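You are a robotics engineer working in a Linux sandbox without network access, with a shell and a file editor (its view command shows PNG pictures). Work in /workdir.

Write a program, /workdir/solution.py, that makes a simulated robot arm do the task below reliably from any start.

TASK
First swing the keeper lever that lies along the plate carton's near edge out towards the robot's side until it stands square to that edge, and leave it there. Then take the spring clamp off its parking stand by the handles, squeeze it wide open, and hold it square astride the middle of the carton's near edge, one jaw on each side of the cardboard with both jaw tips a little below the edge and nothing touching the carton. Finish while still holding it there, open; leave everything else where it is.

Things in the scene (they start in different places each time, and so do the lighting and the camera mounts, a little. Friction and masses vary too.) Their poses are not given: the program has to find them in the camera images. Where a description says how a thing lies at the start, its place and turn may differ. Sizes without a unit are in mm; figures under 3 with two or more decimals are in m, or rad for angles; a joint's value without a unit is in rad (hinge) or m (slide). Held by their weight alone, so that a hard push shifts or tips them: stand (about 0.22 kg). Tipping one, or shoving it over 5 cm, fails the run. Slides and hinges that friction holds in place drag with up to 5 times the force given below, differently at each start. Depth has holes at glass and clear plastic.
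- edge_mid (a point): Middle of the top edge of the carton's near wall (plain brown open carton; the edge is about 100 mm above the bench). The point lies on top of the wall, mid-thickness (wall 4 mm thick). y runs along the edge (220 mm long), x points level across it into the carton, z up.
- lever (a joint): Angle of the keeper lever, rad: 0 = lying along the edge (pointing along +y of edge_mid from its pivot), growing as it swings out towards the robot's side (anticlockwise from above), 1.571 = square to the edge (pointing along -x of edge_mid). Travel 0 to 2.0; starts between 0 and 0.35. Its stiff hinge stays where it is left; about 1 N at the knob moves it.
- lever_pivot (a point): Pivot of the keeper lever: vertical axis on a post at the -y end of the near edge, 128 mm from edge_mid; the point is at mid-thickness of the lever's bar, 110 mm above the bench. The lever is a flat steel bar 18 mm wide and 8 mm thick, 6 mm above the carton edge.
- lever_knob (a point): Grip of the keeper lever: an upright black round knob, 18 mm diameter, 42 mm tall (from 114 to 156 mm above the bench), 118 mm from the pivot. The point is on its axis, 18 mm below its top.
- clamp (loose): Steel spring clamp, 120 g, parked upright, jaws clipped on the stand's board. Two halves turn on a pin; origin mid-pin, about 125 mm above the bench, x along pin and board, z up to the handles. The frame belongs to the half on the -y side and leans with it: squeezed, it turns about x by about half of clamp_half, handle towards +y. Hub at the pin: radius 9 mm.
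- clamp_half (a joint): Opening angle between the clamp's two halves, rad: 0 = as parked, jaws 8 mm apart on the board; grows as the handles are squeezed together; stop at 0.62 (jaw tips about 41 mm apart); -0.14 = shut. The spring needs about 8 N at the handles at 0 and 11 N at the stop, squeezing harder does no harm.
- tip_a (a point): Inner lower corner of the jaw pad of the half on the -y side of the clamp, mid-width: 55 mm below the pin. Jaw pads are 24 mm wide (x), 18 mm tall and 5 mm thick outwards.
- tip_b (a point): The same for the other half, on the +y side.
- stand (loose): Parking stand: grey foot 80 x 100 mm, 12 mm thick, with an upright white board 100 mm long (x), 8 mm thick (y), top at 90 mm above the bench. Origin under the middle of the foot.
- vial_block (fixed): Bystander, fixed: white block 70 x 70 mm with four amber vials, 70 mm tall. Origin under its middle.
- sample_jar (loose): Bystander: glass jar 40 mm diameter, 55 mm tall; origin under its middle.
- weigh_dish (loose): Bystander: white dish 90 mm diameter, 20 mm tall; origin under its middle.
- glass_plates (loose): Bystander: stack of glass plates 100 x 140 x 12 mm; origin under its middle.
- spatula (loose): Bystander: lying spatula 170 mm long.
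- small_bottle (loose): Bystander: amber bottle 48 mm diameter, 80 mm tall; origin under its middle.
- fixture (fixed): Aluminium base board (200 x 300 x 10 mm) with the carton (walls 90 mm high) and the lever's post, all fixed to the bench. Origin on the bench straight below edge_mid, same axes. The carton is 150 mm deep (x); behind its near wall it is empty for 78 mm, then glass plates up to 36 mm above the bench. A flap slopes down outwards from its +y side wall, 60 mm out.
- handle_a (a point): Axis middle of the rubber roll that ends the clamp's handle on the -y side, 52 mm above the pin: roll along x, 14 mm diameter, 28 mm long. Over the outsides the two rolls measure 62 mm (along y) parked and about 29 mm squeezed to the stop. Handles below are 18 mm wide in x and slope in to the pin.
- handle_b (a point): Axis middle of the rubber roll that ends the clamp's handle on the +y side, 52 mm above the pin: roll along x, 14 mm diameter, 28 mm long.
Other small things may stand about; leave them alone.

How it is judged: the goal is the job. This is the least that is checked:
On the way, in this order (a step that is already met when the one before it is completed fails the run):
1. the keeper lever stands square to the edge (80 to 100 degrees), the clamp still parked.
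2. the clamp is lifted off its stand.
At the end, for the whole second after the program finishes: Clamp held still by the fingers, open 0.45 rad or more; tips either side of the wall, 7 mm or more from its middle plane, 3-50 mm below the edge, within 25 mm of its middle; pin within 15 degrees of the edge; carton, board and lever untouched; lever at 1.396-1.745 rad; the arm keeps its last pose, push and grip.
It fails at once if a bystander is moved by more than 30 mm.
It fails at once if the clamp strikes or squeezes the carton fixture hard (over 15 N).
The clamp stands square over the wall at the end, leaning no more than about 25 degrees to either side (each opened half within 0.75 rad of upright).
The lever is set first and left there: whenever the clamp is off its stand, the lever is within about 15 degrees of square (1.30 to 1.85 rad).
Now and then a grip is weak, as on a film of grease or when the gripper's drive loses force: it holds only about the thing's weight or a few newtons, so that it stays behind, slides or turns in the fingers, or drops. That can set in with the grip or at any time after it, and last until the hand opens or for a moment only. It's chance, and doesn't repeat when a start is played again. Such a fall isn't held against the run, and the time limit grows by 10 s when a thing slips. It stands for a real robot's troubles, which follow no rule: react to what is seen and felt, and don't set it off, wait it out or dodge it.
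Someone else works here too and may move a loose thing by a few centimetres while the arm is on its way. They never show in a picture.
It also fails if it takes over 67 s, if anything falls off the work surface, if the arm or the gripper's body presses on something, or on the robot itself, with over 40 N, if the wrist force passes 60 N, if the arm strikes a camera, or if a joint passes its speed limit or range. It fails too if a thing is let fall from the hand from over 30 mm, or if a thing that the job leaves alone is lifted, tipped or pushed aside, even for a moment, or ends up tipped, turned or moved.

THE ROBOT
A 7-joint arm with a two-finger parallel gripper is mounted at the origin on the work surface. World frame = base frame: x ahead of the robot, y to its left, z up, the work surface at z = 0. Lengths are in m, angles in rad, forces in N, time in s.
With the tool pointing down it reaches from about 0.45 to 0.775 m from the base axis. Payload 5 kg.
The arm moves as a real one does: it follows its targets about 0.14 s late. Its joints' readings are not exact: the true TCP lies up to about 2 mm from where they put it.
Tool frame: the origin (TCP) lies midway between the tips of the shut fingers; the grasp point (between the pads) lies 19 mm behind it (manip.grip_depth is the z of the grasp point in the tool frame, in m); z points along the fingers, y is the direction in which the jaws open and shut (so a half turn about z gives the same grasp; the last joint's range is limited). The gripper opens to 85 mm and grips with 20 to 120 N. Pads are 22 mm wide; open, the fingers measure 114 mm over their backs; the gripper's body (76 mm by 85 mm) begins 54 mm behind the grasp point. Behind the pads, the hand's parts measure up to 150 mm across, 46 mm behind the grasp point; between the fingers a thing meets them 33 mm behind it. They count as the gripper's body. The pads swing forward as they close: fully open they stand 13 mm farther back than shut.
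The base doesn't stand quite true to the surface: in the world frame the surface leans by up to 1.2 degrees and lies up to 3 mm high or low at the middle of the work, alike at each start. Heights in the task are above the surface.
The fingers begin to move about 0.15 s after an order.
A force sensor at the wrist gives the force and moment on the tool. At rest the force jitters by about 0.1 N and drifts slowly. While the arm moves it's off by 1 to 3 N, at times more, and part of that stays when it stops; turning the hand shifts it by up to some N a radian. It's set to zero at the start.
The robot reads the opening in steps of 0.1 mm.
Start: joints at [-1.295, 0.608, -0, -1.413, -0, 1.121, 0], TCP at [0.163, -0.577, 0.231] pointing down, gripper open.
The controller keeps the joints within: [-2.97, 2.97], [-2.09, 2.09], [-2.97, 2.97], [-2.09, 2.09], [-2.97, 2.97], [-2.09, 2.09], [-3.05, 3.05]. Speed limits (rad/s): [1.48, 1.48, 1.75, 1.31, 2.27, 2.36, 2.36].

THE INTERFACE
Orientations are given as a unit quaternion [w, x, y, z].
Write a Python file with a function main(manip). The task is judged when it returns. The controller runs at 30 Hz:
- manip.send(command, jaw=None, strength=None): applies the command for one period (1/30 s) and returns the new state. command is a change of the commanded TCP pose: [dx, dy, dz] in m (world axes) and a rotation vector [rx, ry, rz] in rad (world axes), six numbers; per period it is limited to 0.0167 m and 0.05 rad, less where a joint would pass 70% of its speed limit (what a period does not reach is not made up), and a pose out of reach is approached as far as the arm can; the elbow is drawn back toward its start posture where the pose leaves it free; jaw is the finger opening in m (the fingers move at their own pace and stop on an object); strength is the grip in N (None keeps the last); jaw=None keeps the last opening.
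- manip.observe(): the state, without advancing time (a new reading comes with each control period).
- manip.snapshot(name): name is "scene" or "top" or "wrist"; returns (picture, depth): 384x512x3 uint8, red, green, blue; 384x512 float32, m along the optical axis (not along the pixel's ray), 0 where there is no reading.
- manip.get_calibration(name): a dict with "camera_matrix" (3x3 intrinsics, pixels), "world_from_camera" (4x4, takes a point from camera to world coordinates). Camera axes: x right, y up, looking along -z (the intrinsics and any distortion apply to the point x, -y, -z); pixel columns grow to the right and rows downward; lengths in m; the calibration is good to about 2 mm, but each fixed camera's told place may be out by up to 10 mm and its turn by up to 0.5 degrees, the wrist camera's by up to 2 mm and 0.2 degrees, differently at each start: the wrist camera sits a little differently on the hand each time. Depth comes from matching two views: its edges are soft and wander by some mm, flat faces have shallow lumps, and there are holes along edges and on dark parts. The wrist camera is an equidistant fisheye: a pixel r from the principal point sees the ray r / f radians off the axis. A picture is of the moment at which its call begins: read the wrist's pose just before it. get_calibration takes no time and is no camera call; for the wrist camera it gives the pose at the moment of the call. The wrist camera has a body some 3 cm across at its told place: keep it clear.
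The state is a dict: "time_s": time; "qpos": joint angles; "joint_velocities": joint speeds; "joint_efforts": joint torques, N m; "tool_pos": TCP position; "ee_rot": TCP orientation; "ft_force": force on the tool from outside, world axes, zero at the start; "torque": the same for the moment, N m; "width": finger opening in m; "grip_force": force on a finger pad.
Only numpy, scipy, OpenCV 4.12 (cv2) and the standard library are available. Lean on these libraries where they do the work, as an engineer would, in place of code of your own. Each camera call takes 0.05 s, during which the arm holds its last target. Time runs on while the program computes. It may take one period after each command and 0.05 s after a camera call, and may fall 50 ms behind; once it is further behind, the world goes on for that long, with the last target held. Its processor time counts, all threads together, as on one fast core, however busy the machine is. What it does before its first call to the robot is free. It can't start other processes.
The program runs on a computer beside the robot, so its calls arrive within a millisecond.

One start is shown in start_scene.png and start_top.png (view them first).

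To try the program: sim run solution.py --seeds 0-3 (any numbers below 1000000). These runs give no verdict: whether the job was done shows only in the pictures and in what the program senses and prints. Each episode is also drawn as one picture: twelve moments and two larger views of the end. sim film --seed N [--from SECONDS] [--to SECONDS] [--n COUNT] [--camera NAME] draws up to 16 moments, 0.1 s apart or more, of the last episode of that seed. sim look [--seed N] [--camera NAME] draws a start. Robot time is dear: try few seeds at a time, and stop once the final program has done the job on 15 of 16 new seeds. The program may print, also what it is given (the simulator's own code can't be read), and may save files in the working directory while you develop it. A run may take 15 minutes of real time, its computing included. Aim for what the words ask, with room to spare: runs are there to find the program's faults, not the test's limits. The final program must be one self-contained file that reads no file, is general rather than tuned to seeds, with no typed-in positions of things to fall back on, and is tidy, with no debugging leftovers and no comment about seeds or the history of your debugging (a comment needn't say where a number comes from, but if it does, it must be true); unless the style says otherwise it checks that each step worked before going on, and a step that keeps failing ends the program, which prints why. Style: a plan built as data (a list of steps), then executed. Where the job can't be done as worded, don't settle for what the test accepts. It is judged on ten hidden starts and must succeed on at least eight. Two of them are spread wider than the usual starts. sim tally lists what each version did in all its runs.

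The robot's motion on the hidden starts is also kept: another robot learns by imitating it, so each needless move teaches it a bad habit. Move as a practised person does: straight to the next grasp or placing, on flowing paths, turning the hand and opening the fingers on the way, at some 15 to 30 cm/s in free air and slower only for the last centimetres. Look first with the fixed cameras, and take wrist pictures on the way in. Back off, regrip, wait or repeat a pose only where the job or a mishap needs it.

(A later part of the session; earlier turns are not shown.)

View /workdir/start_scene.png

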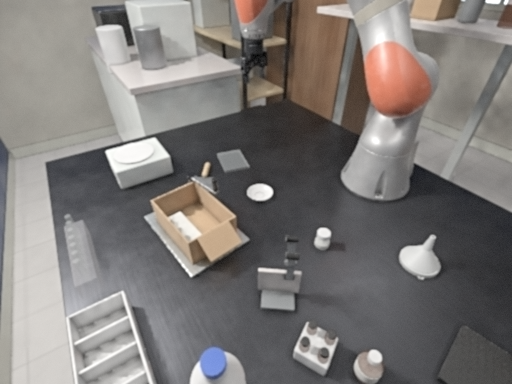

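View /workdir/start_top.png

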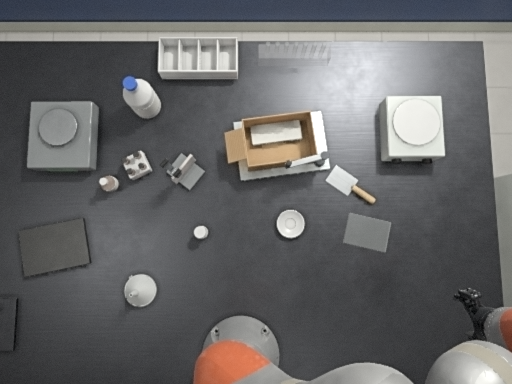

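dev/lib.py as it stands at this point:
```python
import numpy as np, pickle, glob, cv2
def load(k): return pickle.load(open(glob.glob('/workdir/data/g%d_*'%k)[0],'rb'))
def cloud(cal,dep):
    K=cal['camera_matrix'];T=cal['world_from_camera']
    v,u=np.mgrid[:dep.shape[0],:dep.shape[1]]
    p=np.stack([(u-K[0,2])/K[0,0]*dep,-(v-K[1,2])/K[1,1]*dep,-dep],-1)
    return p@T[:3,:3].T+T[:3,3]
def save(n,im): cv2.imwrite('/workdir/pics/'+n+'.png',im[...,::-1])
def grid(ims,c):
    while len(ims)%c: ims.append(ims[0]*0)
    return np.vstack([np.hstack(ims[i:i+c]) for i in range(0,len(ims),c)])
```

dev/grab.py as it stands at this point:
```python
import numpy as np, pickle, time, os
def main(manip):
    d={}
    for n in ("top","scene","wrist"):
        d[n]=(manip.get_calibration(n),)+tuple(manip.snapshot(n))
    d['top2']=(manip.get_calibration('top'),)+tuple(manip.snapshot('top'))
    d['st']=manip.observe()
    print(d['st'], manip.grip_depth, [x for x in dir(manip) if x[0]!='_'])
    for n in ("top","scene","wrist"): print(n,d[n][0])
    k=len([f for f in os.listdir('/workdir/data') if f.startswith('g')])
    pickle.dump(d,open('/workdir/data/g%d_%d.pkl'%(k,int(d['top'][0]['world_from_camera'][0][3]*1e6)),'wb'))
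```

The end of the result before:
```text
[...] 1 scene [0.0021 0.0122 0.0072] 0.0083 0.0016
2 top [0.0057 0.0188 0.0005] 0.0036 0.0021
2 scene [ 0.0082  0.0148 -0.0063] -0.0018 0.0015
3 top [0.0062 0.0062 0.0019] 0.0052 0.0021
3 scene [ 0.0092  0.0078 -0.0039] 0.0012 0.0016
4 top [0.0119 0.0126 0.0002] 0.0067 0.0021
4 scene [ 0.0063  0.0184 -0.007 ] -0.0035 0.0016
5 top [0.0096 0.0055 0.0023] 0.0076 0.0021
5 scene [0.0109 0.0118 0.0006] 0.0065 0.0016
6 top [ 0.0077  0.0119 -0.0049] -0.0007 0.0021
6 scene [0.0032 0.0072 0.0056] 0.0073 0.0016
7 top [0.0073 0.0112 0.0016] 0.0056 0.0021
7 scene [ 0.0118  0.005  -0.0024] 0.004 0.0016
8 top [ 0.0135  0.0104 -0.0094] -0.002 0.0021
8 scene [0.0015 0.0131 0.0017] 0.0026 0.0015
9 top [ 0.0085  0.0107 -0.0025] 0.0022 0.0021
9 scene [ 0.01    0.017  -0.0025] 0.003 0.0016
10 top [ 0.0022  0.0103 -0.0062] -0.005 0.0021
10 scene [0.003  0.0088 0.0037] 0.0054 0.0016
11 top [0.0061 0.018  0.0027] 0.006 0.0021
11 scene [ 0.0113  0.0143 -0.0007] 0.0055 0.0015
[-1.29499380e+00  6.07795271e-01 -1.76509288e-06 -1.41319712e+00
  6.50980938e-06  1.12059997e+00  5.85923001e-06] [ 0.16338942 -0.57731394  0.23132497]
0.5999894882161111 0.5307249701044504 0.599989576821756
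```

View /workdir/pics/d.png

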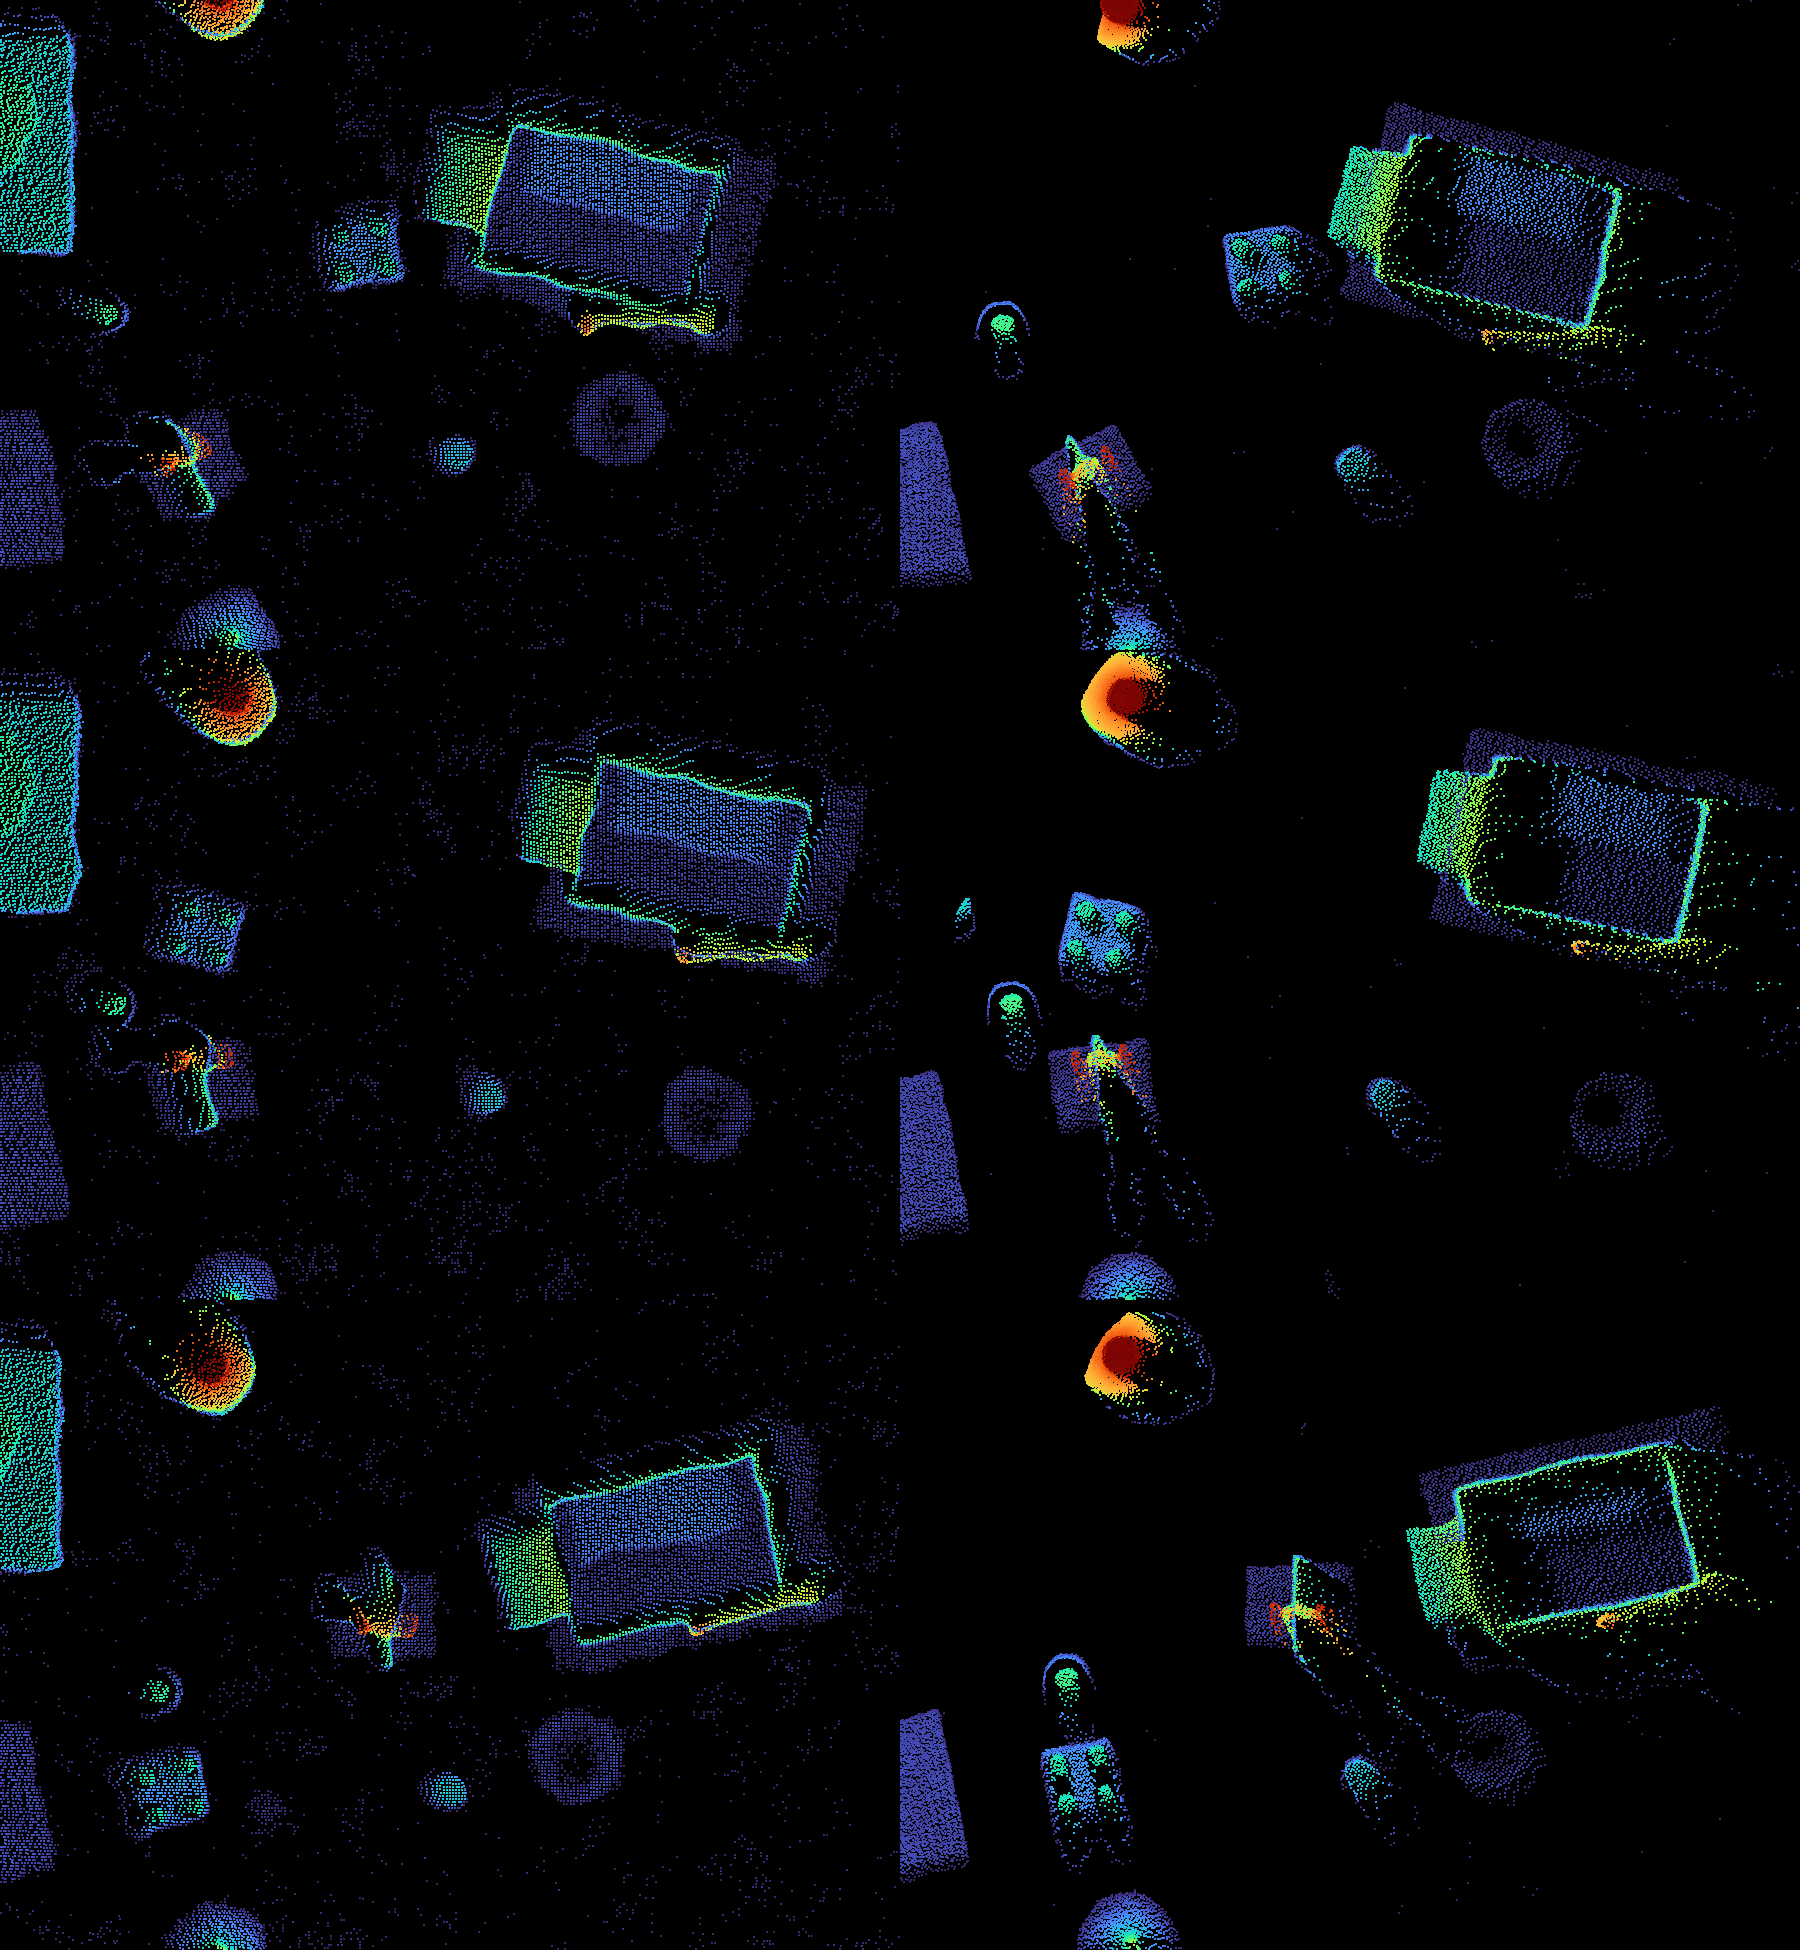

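```bash
cd /workdir/dev; cat > coarse.py <<'E'
import numpy as np, cv2
from scipy import ndimage
from scipy.spatial.transform import Rotation as Rot
def cloud(cal,dep,fish=False):
    K=cal['camera_matrix'];T=cal['world_from_camera']
    v,u=np.mgrid[:dep.shape[0],:dep.shape[1]]
    x=(u-K[0,2])/K[0,0];y=(v-K[1,2])/K[1,1]
    if fish:
        r=np.hypot(x,y)+1e-9;s=np.tan(r)/r;x=x*s;y=y*s
    return np.stack([x*dep,-y*dep,-dep],-1)@T[:3,:3].T+T[:3,3]
def plane(P):
    P=P[(abs(P[:,2])<.04)&(P[:,0]>.2)&(P[:,0]<.8)&(abs(P[:,1])<.6)][::5]
    A=np.c_[P[:,:2],np.ones(len(P))];m=np.ones(len(P),bool)
    for t in(.015,.008,.004,.004):
        c=np.linalg.lstsq(A[m],P[m,2],rcond=None)[0];m=abs(A@c-P[:,2])<t
    return c
def r2(a): return np.array([[np.cos(a),-np.sin(a)],[np.sin(a),np.cos(a)]])
def coarse(d):
    A=[];C=[]
    for n in('top','scene'):
        c,i,dp=d[n];P=cloud(c,dp)[dp>0];pl=plane(P);P[:,2]-=P[:,:2]@pl[:2]+pl[2];A.append(P);C.append(i[dp>0].astype(float))
    P=A[0];c=C[0]
    Q=P[(P[:,2]>.04)&(P[:,2]<.1)&(c[:,0]-c[:,2]>.2*c[:,0])&(np.hypot(P[:,0],P[:,1])>.3)][:,:2]
    m=np.median(Q,0);Q=Q-m;best=(0,)
    for a in np.radians(np.arange(-60,60,1.5)):
        L=Q@r2(a);s=0;o=[]
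        for ax,n in((0,73),(1,108)):
            h=ndimage.gaussian_filter1d(np.histogram(L[:,ax],200,(-.2,.2))[0].astype(float),1.5)
            g=np.sqrt(h[:-n]*h[n:]);k=g.argmax();s+=g[k];o.append(-.2+.002*(k+.5))
        if s>best[0]:best=(s,*(m+r2(a)@[o[0],o[1]+.108]),a)
    fx=np.array(best[1:])
    L=(P[:,:2]-fx[:2])@r2(fx[2])-[0,-.128]
    k=(P[:,2]>.13)&(P[:,2]<.17)&(abs(np.hypot(*L.T)-.118)<.025);kn=np.median(L[k],0)
    lev=np.arctan2(-kn[0],kn[1])
    P=A[1];H=P[(P[:,2]>.165)&(P[:,2]<.195)&(np.hypot(P[:,0],P[:,1])>.3)&(P[:,0]>0)&(P[:,0]<.8)&(abs(P[:,1])<.7)]
    from scipy.spatial import cKDTree
    tall=P[(P[:,2]>.2)];H=H[cKDTree(tall[:,:2]).query(H[:,:2])[0]>.08]
    cc=np.median(H[:,:2],0);H=H[np.linalg.norm(H[:,:2]-cc,axis=1)<.07];cc=H[:,:2].mean(0)
    P=np.vstack(A);B=P[(P[:,2]>.03)&(P[:,2]<.092)&(np.linalg.norm(P[:,:2]-cc,axis=1)<.08)][:,:2]-cc
    best=(0,)
    for a in np.radians(np.arange(-90,90,2)):
        h=ndimage.gaussian_filter1d(np.histogram((B@r2(a))[:,1],20,(-.02,.02))[0].astype(float),1.5)
        if h.max()>best[0]:best=(h.max(),a)
    return fx,lev,np.r_[cc,best[1]]
if __name__=='__main__':
    from lib import load
    for k in range(12):
        f,l,c=coarse(load(k));e=f[:2]+r2(f[2])@[-.118,-.128];print(k,f.round(3),round(l,2),c.round(3),np.hypot(*e).round(3),np.hypot(*c[:2]).round(3))
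E
python3 coarse.py
```

```text
0 [ 0.561 -0.029 -0.236] 0.31 [0.379 0.366 0.593] 0.435 0.527
1 [ 0.575 -0.122 -0.236] 0.25 [0.44  0.348 0.244] 0.483 0.561
2 [ 0.528 -0.128  0.209] 0.11 [ 0.535  0.153 -0.035] 0.52 0.557
3 [ 0.559 -0.102  0.052] nan [0.407 0.296 0.419] 0.507 0.503
4 [ 0.584 -0.187 -0.209] 0.22 [ 0.539  0.294 -0.454] 0.527 0.614
5 [ 0.681 -0.001 -0.052] 0.36 [0.561 0.326 0.   ] 0.57 0.649
6 [ 0.569  0.033 -0.105] nan [ 0.354  0.359 -0.454] 0.446 0.505
7 [ 0.632 -0.145  0.131] 0.34 [ 0.488  0.313 -0.559] 0.604 0.579
8 [ 0.642 -0.158 -0.105] 0.14 [0.565 0.173 0.419] 0.579 0.59
9 [ 0.526 -0.144  0.131] 0.26 [ 0.662  0.212 -0.349] 0.513 0.695
10 [ 0.626 -0.203 -0.236] 0.09 [0.378 0.358 0.733] 0.567 0.521
11 [ 0.582 -0.031 -0.183] 0.23 [ 0.485  0.193 -0.489] 0.463 0.522
numpy/_core/fromnumeric.py:3860: RuntimeWarning: Mean of empty slice.
  return _methods._mean(a, axis=axis, dtype=dtype,
numpy/_core/_methods.py:136: RuntimeWarning: invalid value encountered in divide
  ret = um.true_divide(
```

```bash
cd /workdir/dev; cat coarse.py | sed '/^if __name__/,$d' > hover.py; cat >> hover.py <<'E'
import pickle,os
def main(manip):
    d={n:(manip.get_calibration(n),)+tuple(manip.snapshot(n)) for n in('top','scene','wrist')}
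    f,l,c=coarse(d)
    if np.isnan(l): l=.15
    st=manip.observe();cur=np.r_[st['tool_pos'],-1.295];pics=[];log=[]
    def pic(tag):
        s=manip.observe();pics.append((tag,s,manip.get_calibration('wrist'))+tuple(manip.snapshot('wrist')))
    def go(g,T,tag,jaw=None,mid=False):
        nonlocal cur
        a=cur.copy();n=int(T*30)
        for i in range(n+12):
            s=min(1,(i+1)/n);p=a+(np.array(g)-a)*(3*s*s-2*s**3);e=p-cur;cur=p
            st=manip.send([*e[:3],0,0,e[3]],jaw=jaw);log.append((cur.copy(),st))
            if mid and i==int(n*.65):pic(tag+'mid')
        print(tag,(st['tool_pos']-cur[:3]).round(4),st['ft_force'].round(1),st['time_s']);pic(tag)
    k=f[:2]+r2(f[2])@(np.array([0,-.128])+.118*np.array([-np.sin(l),np.cos(l)]))
    y=f[2]+l-np.pi/2
    go([*k,.26,y],3.2,'k26',.05,True);go([*k,.19,y],.6,'k19');go([*k,.27,y],.6,'k27')
    go([*c[:2],.28,c[2]],3,'c28',.085,True);go([*c[:2],.215,c[2]],.6,'c21')
    n=len([x for x in os.listdir('/workdir/data') if x[0]=='h'])
    pickle.dump((d,pics,log,(f,l,c)),open('/workdir/data/h%d.pkl'%n,'wb'))
E
cd ..; sim run dev/hover.py --seeds 0-2
cat > dev/v3.py <<'E'
from lib import *
import coarse as C,sys
d,pics,log,g=pickle.load(open('/workdir/data/h%s.pkl'%sys.argv[1],'rb'))
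ims=[]
for tag,s,c,i,dp in pics:
    if tag=='k27':continue
    W=C.cloud(c,dp,True);z=W[...,2]
    h=cv2.applyColorMap(np.clip((z)/.2*255,0,255).astype('u1'),cv2.COLORMAP_TURBO)[...,::-1].copy();h[dp==0]=0
    P=W[dp>0];print(tag,C.plane(P).round(4));P=P[np.argsort(P[:,2])]
    o=g[0] if tag[0]=='k' else g[2];sc=.0007 if tag[0]=='k' else .0004
    L=(P[:,:2]-o[:2])@C.r2(o[2])
    u=(256-L[:,1]/sc).astype(int);v=((260 if tag[0]=='k' else 192)-L[:,0]/sc).astype(int)
    m=(u>=0)&(u<511)&(v>=0)&(v<383)&(P[:,2]<.2)
    im=np.zeros((384,512,3),'u1')
    im[v[m],u[m]]=cv2.applyColorMap(np.clip(P[m,2]/.2*255,0,255).astype('u1')[:,None],cv2.COLORMAP_TURBO)[:,0,::-1]
    ims+=[i,h,im]
save('d',grid(ims,3))
E
cd dev; python3 v3.py 0
```

View /workdir/pics/d.png

```text
seed 0: ran (12.47 s, 0.68 s of it while the program computed)
  peaks (forces smoothed over 0.04 s; joint_speed as a share of its limit): {'wrist_N': 2.96, 'joint_speed': 0.36}
  printed:
    k26 [ 0. -0. -0.] [ 0.2  0.2 -0.1] 4.3583
    k19 [0. 0. 0.] [-0.1  0.2  0. ] 5.4083
    k27 [ 0. -0. -0.] [ 0.1 -0.  -0.3] 6.4583
    c28 [-0. -0. -0.] [-0.5 -0.8  0.1] 9.9583
    c21 [-0.  0.  0.] [-0.6 -0.4  0.1] 11.0083
seed 1: ran (12.13 s, 0.33 s of it while the program computed)
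  peaks (forces smoothed over 0.04 s; joint_speed as a share of its limit): {'wrist_N': 2.57, 'joint_speed': 0.3}
  printed:
    k26 [ 0. -0. -0.] [-0.2  0.3 -0.1] 3.9583
    k19 [-0.  0.  0.] [-0.1  0.3  0.1] 5.0083
    k27 [ 0.  0. -0.] [-0.1 -0.  -0.2] 6.0583
    c28 [ 0. -0. -0.] [0.4 0.4 0.2] 9.5583
    c21 [-0. -0.  0.] [0.3 0.7 0.2] 10.6083
seed 2: ran (11.87 s, 0.07 s of it while the program computed)
  peaks (forces smoothed over 0.04 s; joint_speed as a share of its limit): {'wrist_N': 2.51, 'joint_speed': 0.3}
  printed:
    k26 [-0. -0. -0.] [ 0.1 -0.4  0.3] 3.8667
    k19 [-0.  0.  0.] [ 0.2 -0.2  0.1] 4.9167
    k27 [ 0. -0. -0.] [-0.1 -0.2  0. ] 5.9667
    c28 [-0. -0. -0.] [-0.  -0.1 -0. ] 9.4667
    c21 [-0. -0.  0.] [ 0.1 -0.  -0.1] 10.5167
seed 0 drawn, picture: /workdir/pics/film_15_0.png
seed 1 drawn, picture: /workdir/pics/film_15_1.png
seed 2 drawn, picture: /workdir/pics/film_15_2.png
3 run
k26mid [ 0.0079  0.0177 -0.0013]
k26 [ 0.0061  0.0176 -0.0015]
k19 [ 0.0089  0.0171 -0.0027]
c28mid [ 0.0029  0.0159 -0.0009]
c28 [ 0.0017  0.0149 -0.0006]
c21 [ 0.0017  0.0147 -0.0007]
```

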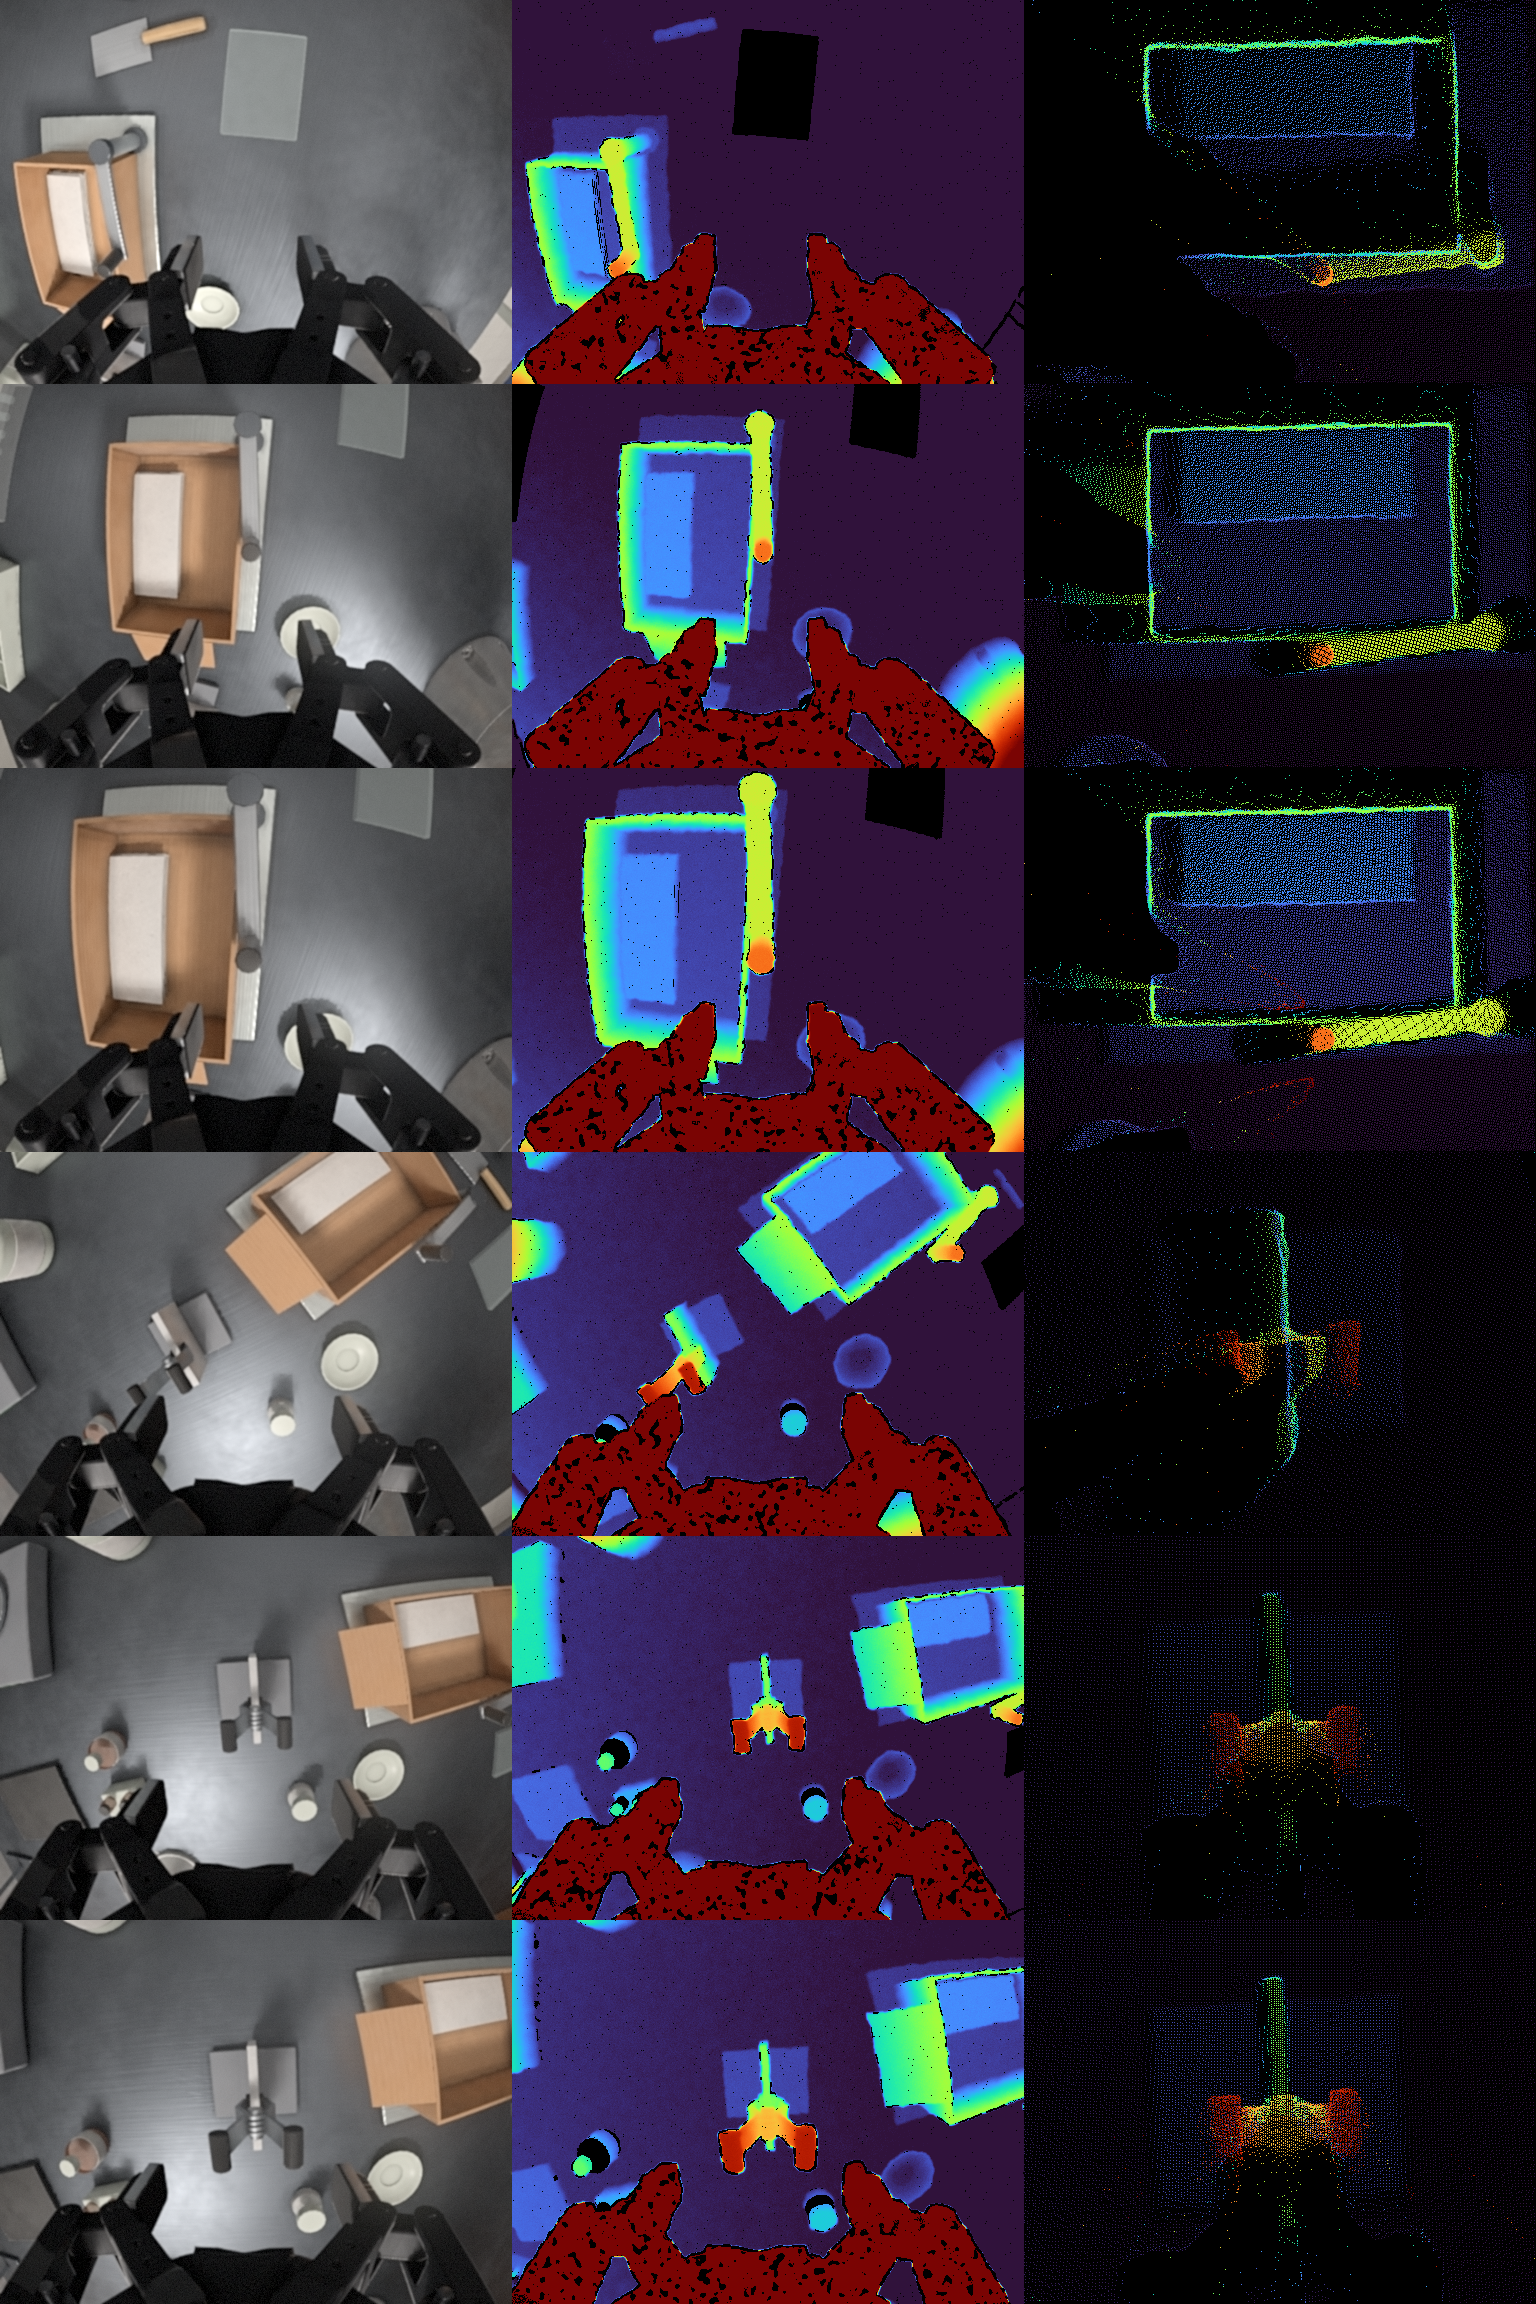

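```bash
cd /workdir/dev; cat > v4.py <<'E'
from lib import *
import coarse as C
from scipy.optimize import least_squares
d,pics,log,g=pickle.load(open('/workdir/data/h0.pkl','rb'))
t=np.array([s['time_s'] for c,s in log]);c=np.array([c[:3] for c,s in log]);p=np.array([s['tool_pos'] for c,s in log])
tt=np.arange(t[0],t[-1],.002);ts=np.r_[t-1/30]
cc=c[np.clip(np.searchsorted(ts,tt,'right')-1,0,None)]
from scipy.signal import lfilter
for dl in(0,.02,.04,.06,.08,.1,.12):
  for tau in(.02,.04,.06,.08,.1,.12,.14):
    a=np.exp(-.002/tau);y=lfilter([1-a],[1,-a],cc-cc[0],axis=0)+cc[0]
    e=np.stack([np.interp(t-dl,tt,y[:,i]) for i in range(3)],1)-p
    if abs(e).max()<.004:print(dl,tau,abs(e).max().round(4))
for h in range(3):
  d,pics,log,g=pickle.load(open('/workdir/data/h%d.pkl'%h,'rb'))
  for tag,s,cal,i,dp in pics[:4]:
    P=C.cloud(cal,dp,True)[dp>0];pl=C.plane(P);n=np.r_[-pl[:2],1];n/=np.linalg.norm(n)
    R=C.Rot.align_vectors([n],[[0,0,1]])[0].as_matrix();P=(P-[0,0,pl[2]])@R;cam=(cal['world_from_camera'][:3,3]-[0,0,pl[2]])@R
    W=P[(P[:,2]>.045)&(P[:,2]<.09)];f=g[0]
    W=W[np.all(abs((W[:,:2]-f[:2])@C.r2(f[2])-[.073,0])<[.1,.13],1)]
    def res(x):
        L=(W[:,:2]-x[:2])@C.r2(x[2]);c=(cam[:2]-x[:2])@C.r2(x[2])
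        r=np.stack([L[:,a]-w-.002*np.sign(c[a]-w) for a,w in((0,0),(0,x[3]),(1,x[4]),(1,-x[4]))],1)
        return r[np.arange(len(r)),abs(r).argmin(1)]
    x=least_squares(res,np.r_[f,.146,.108],loss='cauchy',f_scale=.002).x
    L=(P[:,:2]-x[:2])@C.r2(x[2])
    k=(P[:,2]>.151)&(P[:,2]<.162)&(np.hypot(*(L-[-.02,-.01]).T)<.04);pv=(P[:,2]>.1165)&(P[:,2]<.14)&(np.hypot(*(L-[0,-.128]).T)<.025)
    print(h,tag,pl.round(4),x.round(4),'knob',np.median(L[k],0).round(4),np.median(P[k,2]).round(4),np.hypot(*(np.median(L[k],0)+[0,.128])).round(4),'piv',np.median(L[pv],0).round(4),np.median(P[pv,2]).round(4))
E
python3 v4.py
```

```text
0.02 0.14 0.004
0.04 0.1 0.0032
0.04 0.12 0.003
0.06 0.08 0.0027
0.06 0.1 0.0021
0.08 0.06 0.0029
0.08 0.08 0.0017
0.1 0.04 0.0037
0.1 0.06 0.0021
0.12 0.04 0.0023
0 k26mid [ 0.0079  0.0177 -0.0013] [ 0.5364 -0.1414  0.2338  0.1484  0.108 ] knob [-0.0147 -0.0134] 0.1549 0.1156 piv [-0.0014 -0.1311] 0.1168
0 k26 [ 0.0061  0.0176 -0.0015] [ 0.5401 -0.1411  0.2313  0.1452  0.1078] knob [-0.0162 -0.0123] 0.1554 0.1169 piv [-0.0044 -0.1272] 0.1168
0 k19 [ 0.0089  0.0171 -0.0027] [ 0.5408 -0.1418  0.2305  0.1446  0.108 ] knob [-0.0163 -0.0117] 0.1552 0.1174 piv [-0.0062 -0.1251] 0.1167
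0 k27 [ 0.0059  0.0174 -0.0015] [ 0.5409 -0.1411  0.2322  0.1444  0.108 ] knob [-0.0167 -0.0125] 0.1555 0.1167 piv [-0.0037 -0.1258] 0.1168
1 k26mid [0.0095 0.0175 0.0006] [ 0.5462 -0.0264 -0.2322  0.1543  0.1069] knob [nan nan] nan nan piv [ 0.0097 -0.12  ] 0.1167
1 k26 [ 0.0082  0.0173 -0.0002] [ 0.5563 -0.0273 -0.2319  0.1456  0.1075] knob [-0.0339 -0.0156] 0.1544 0.1174 piv [-0.0044 -0.1235] 0.1166
1 k19 [ 0.0318  0.0158 -0.0083] [ 0.558  -0.0278 -0.2353  0.1457  0.1073] knob [-0.0273 -0.0114] 0.1529 0.1198 piv [nan nan] nan
1 k27 [ 0.0082  0.017  -0.0002] [ 0.5557 -0.0273 -0.2323  0.1461  0.1074] knob [-0.0332 -0.0157] 0.1544 0.1171 piv [-0.0011 -0.1274] 0.1166
2 k26mid [ 0.0068  0.0164 -0.0025] [ 0.571  -0.1853 -0.1976  0.1495  0.1083] knob [-0.0279 -0.0354] 0.1549 0.0967 piv [ 0.0008 -0.1307] 0.1169
2 k26 [ 0.0058  0.0165 -0.0026] [ 0.5748 -0.1868 -0.1997  0.1463  0.1084] knob [-0.0269 -0.0138] 0.1557 0.1173 piv [-0.0016 -0.1276] 0.1169
2 k19 [ 0.0273  0.0175 -0.0093] [ 0.5789 -0.1866 -0.2086  0.144   0.1084] knob [-0.0281 -0.0139] 0.1515 0.1175 piv [nan nan] nan
2 k27 [ 0.0054  0.0165 -0.0026] [ 0.5749 -0.1867 -0.2005  0.1461  0.1083] knob [-0.0264 -0.0139] 0.1558 0.1171 piv [-0.0011 -0.127 ] 0.1169
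numpy/_core/fromnumeric.py:3860: RuntimeWarning: Mean of empty slice.
  return _methods._mean(a, axis=axis, dtype=dtype,
numpy/_core/_methods.py:136: RuntimeWarning: invalid value encountered in divide
  ret = um.true_divide(
numpy/_core/_methods.py:144: RuntimeWarning: invalid value encountered in scalar divide
  ret = ret.dtype.type(ret / rcount)
```

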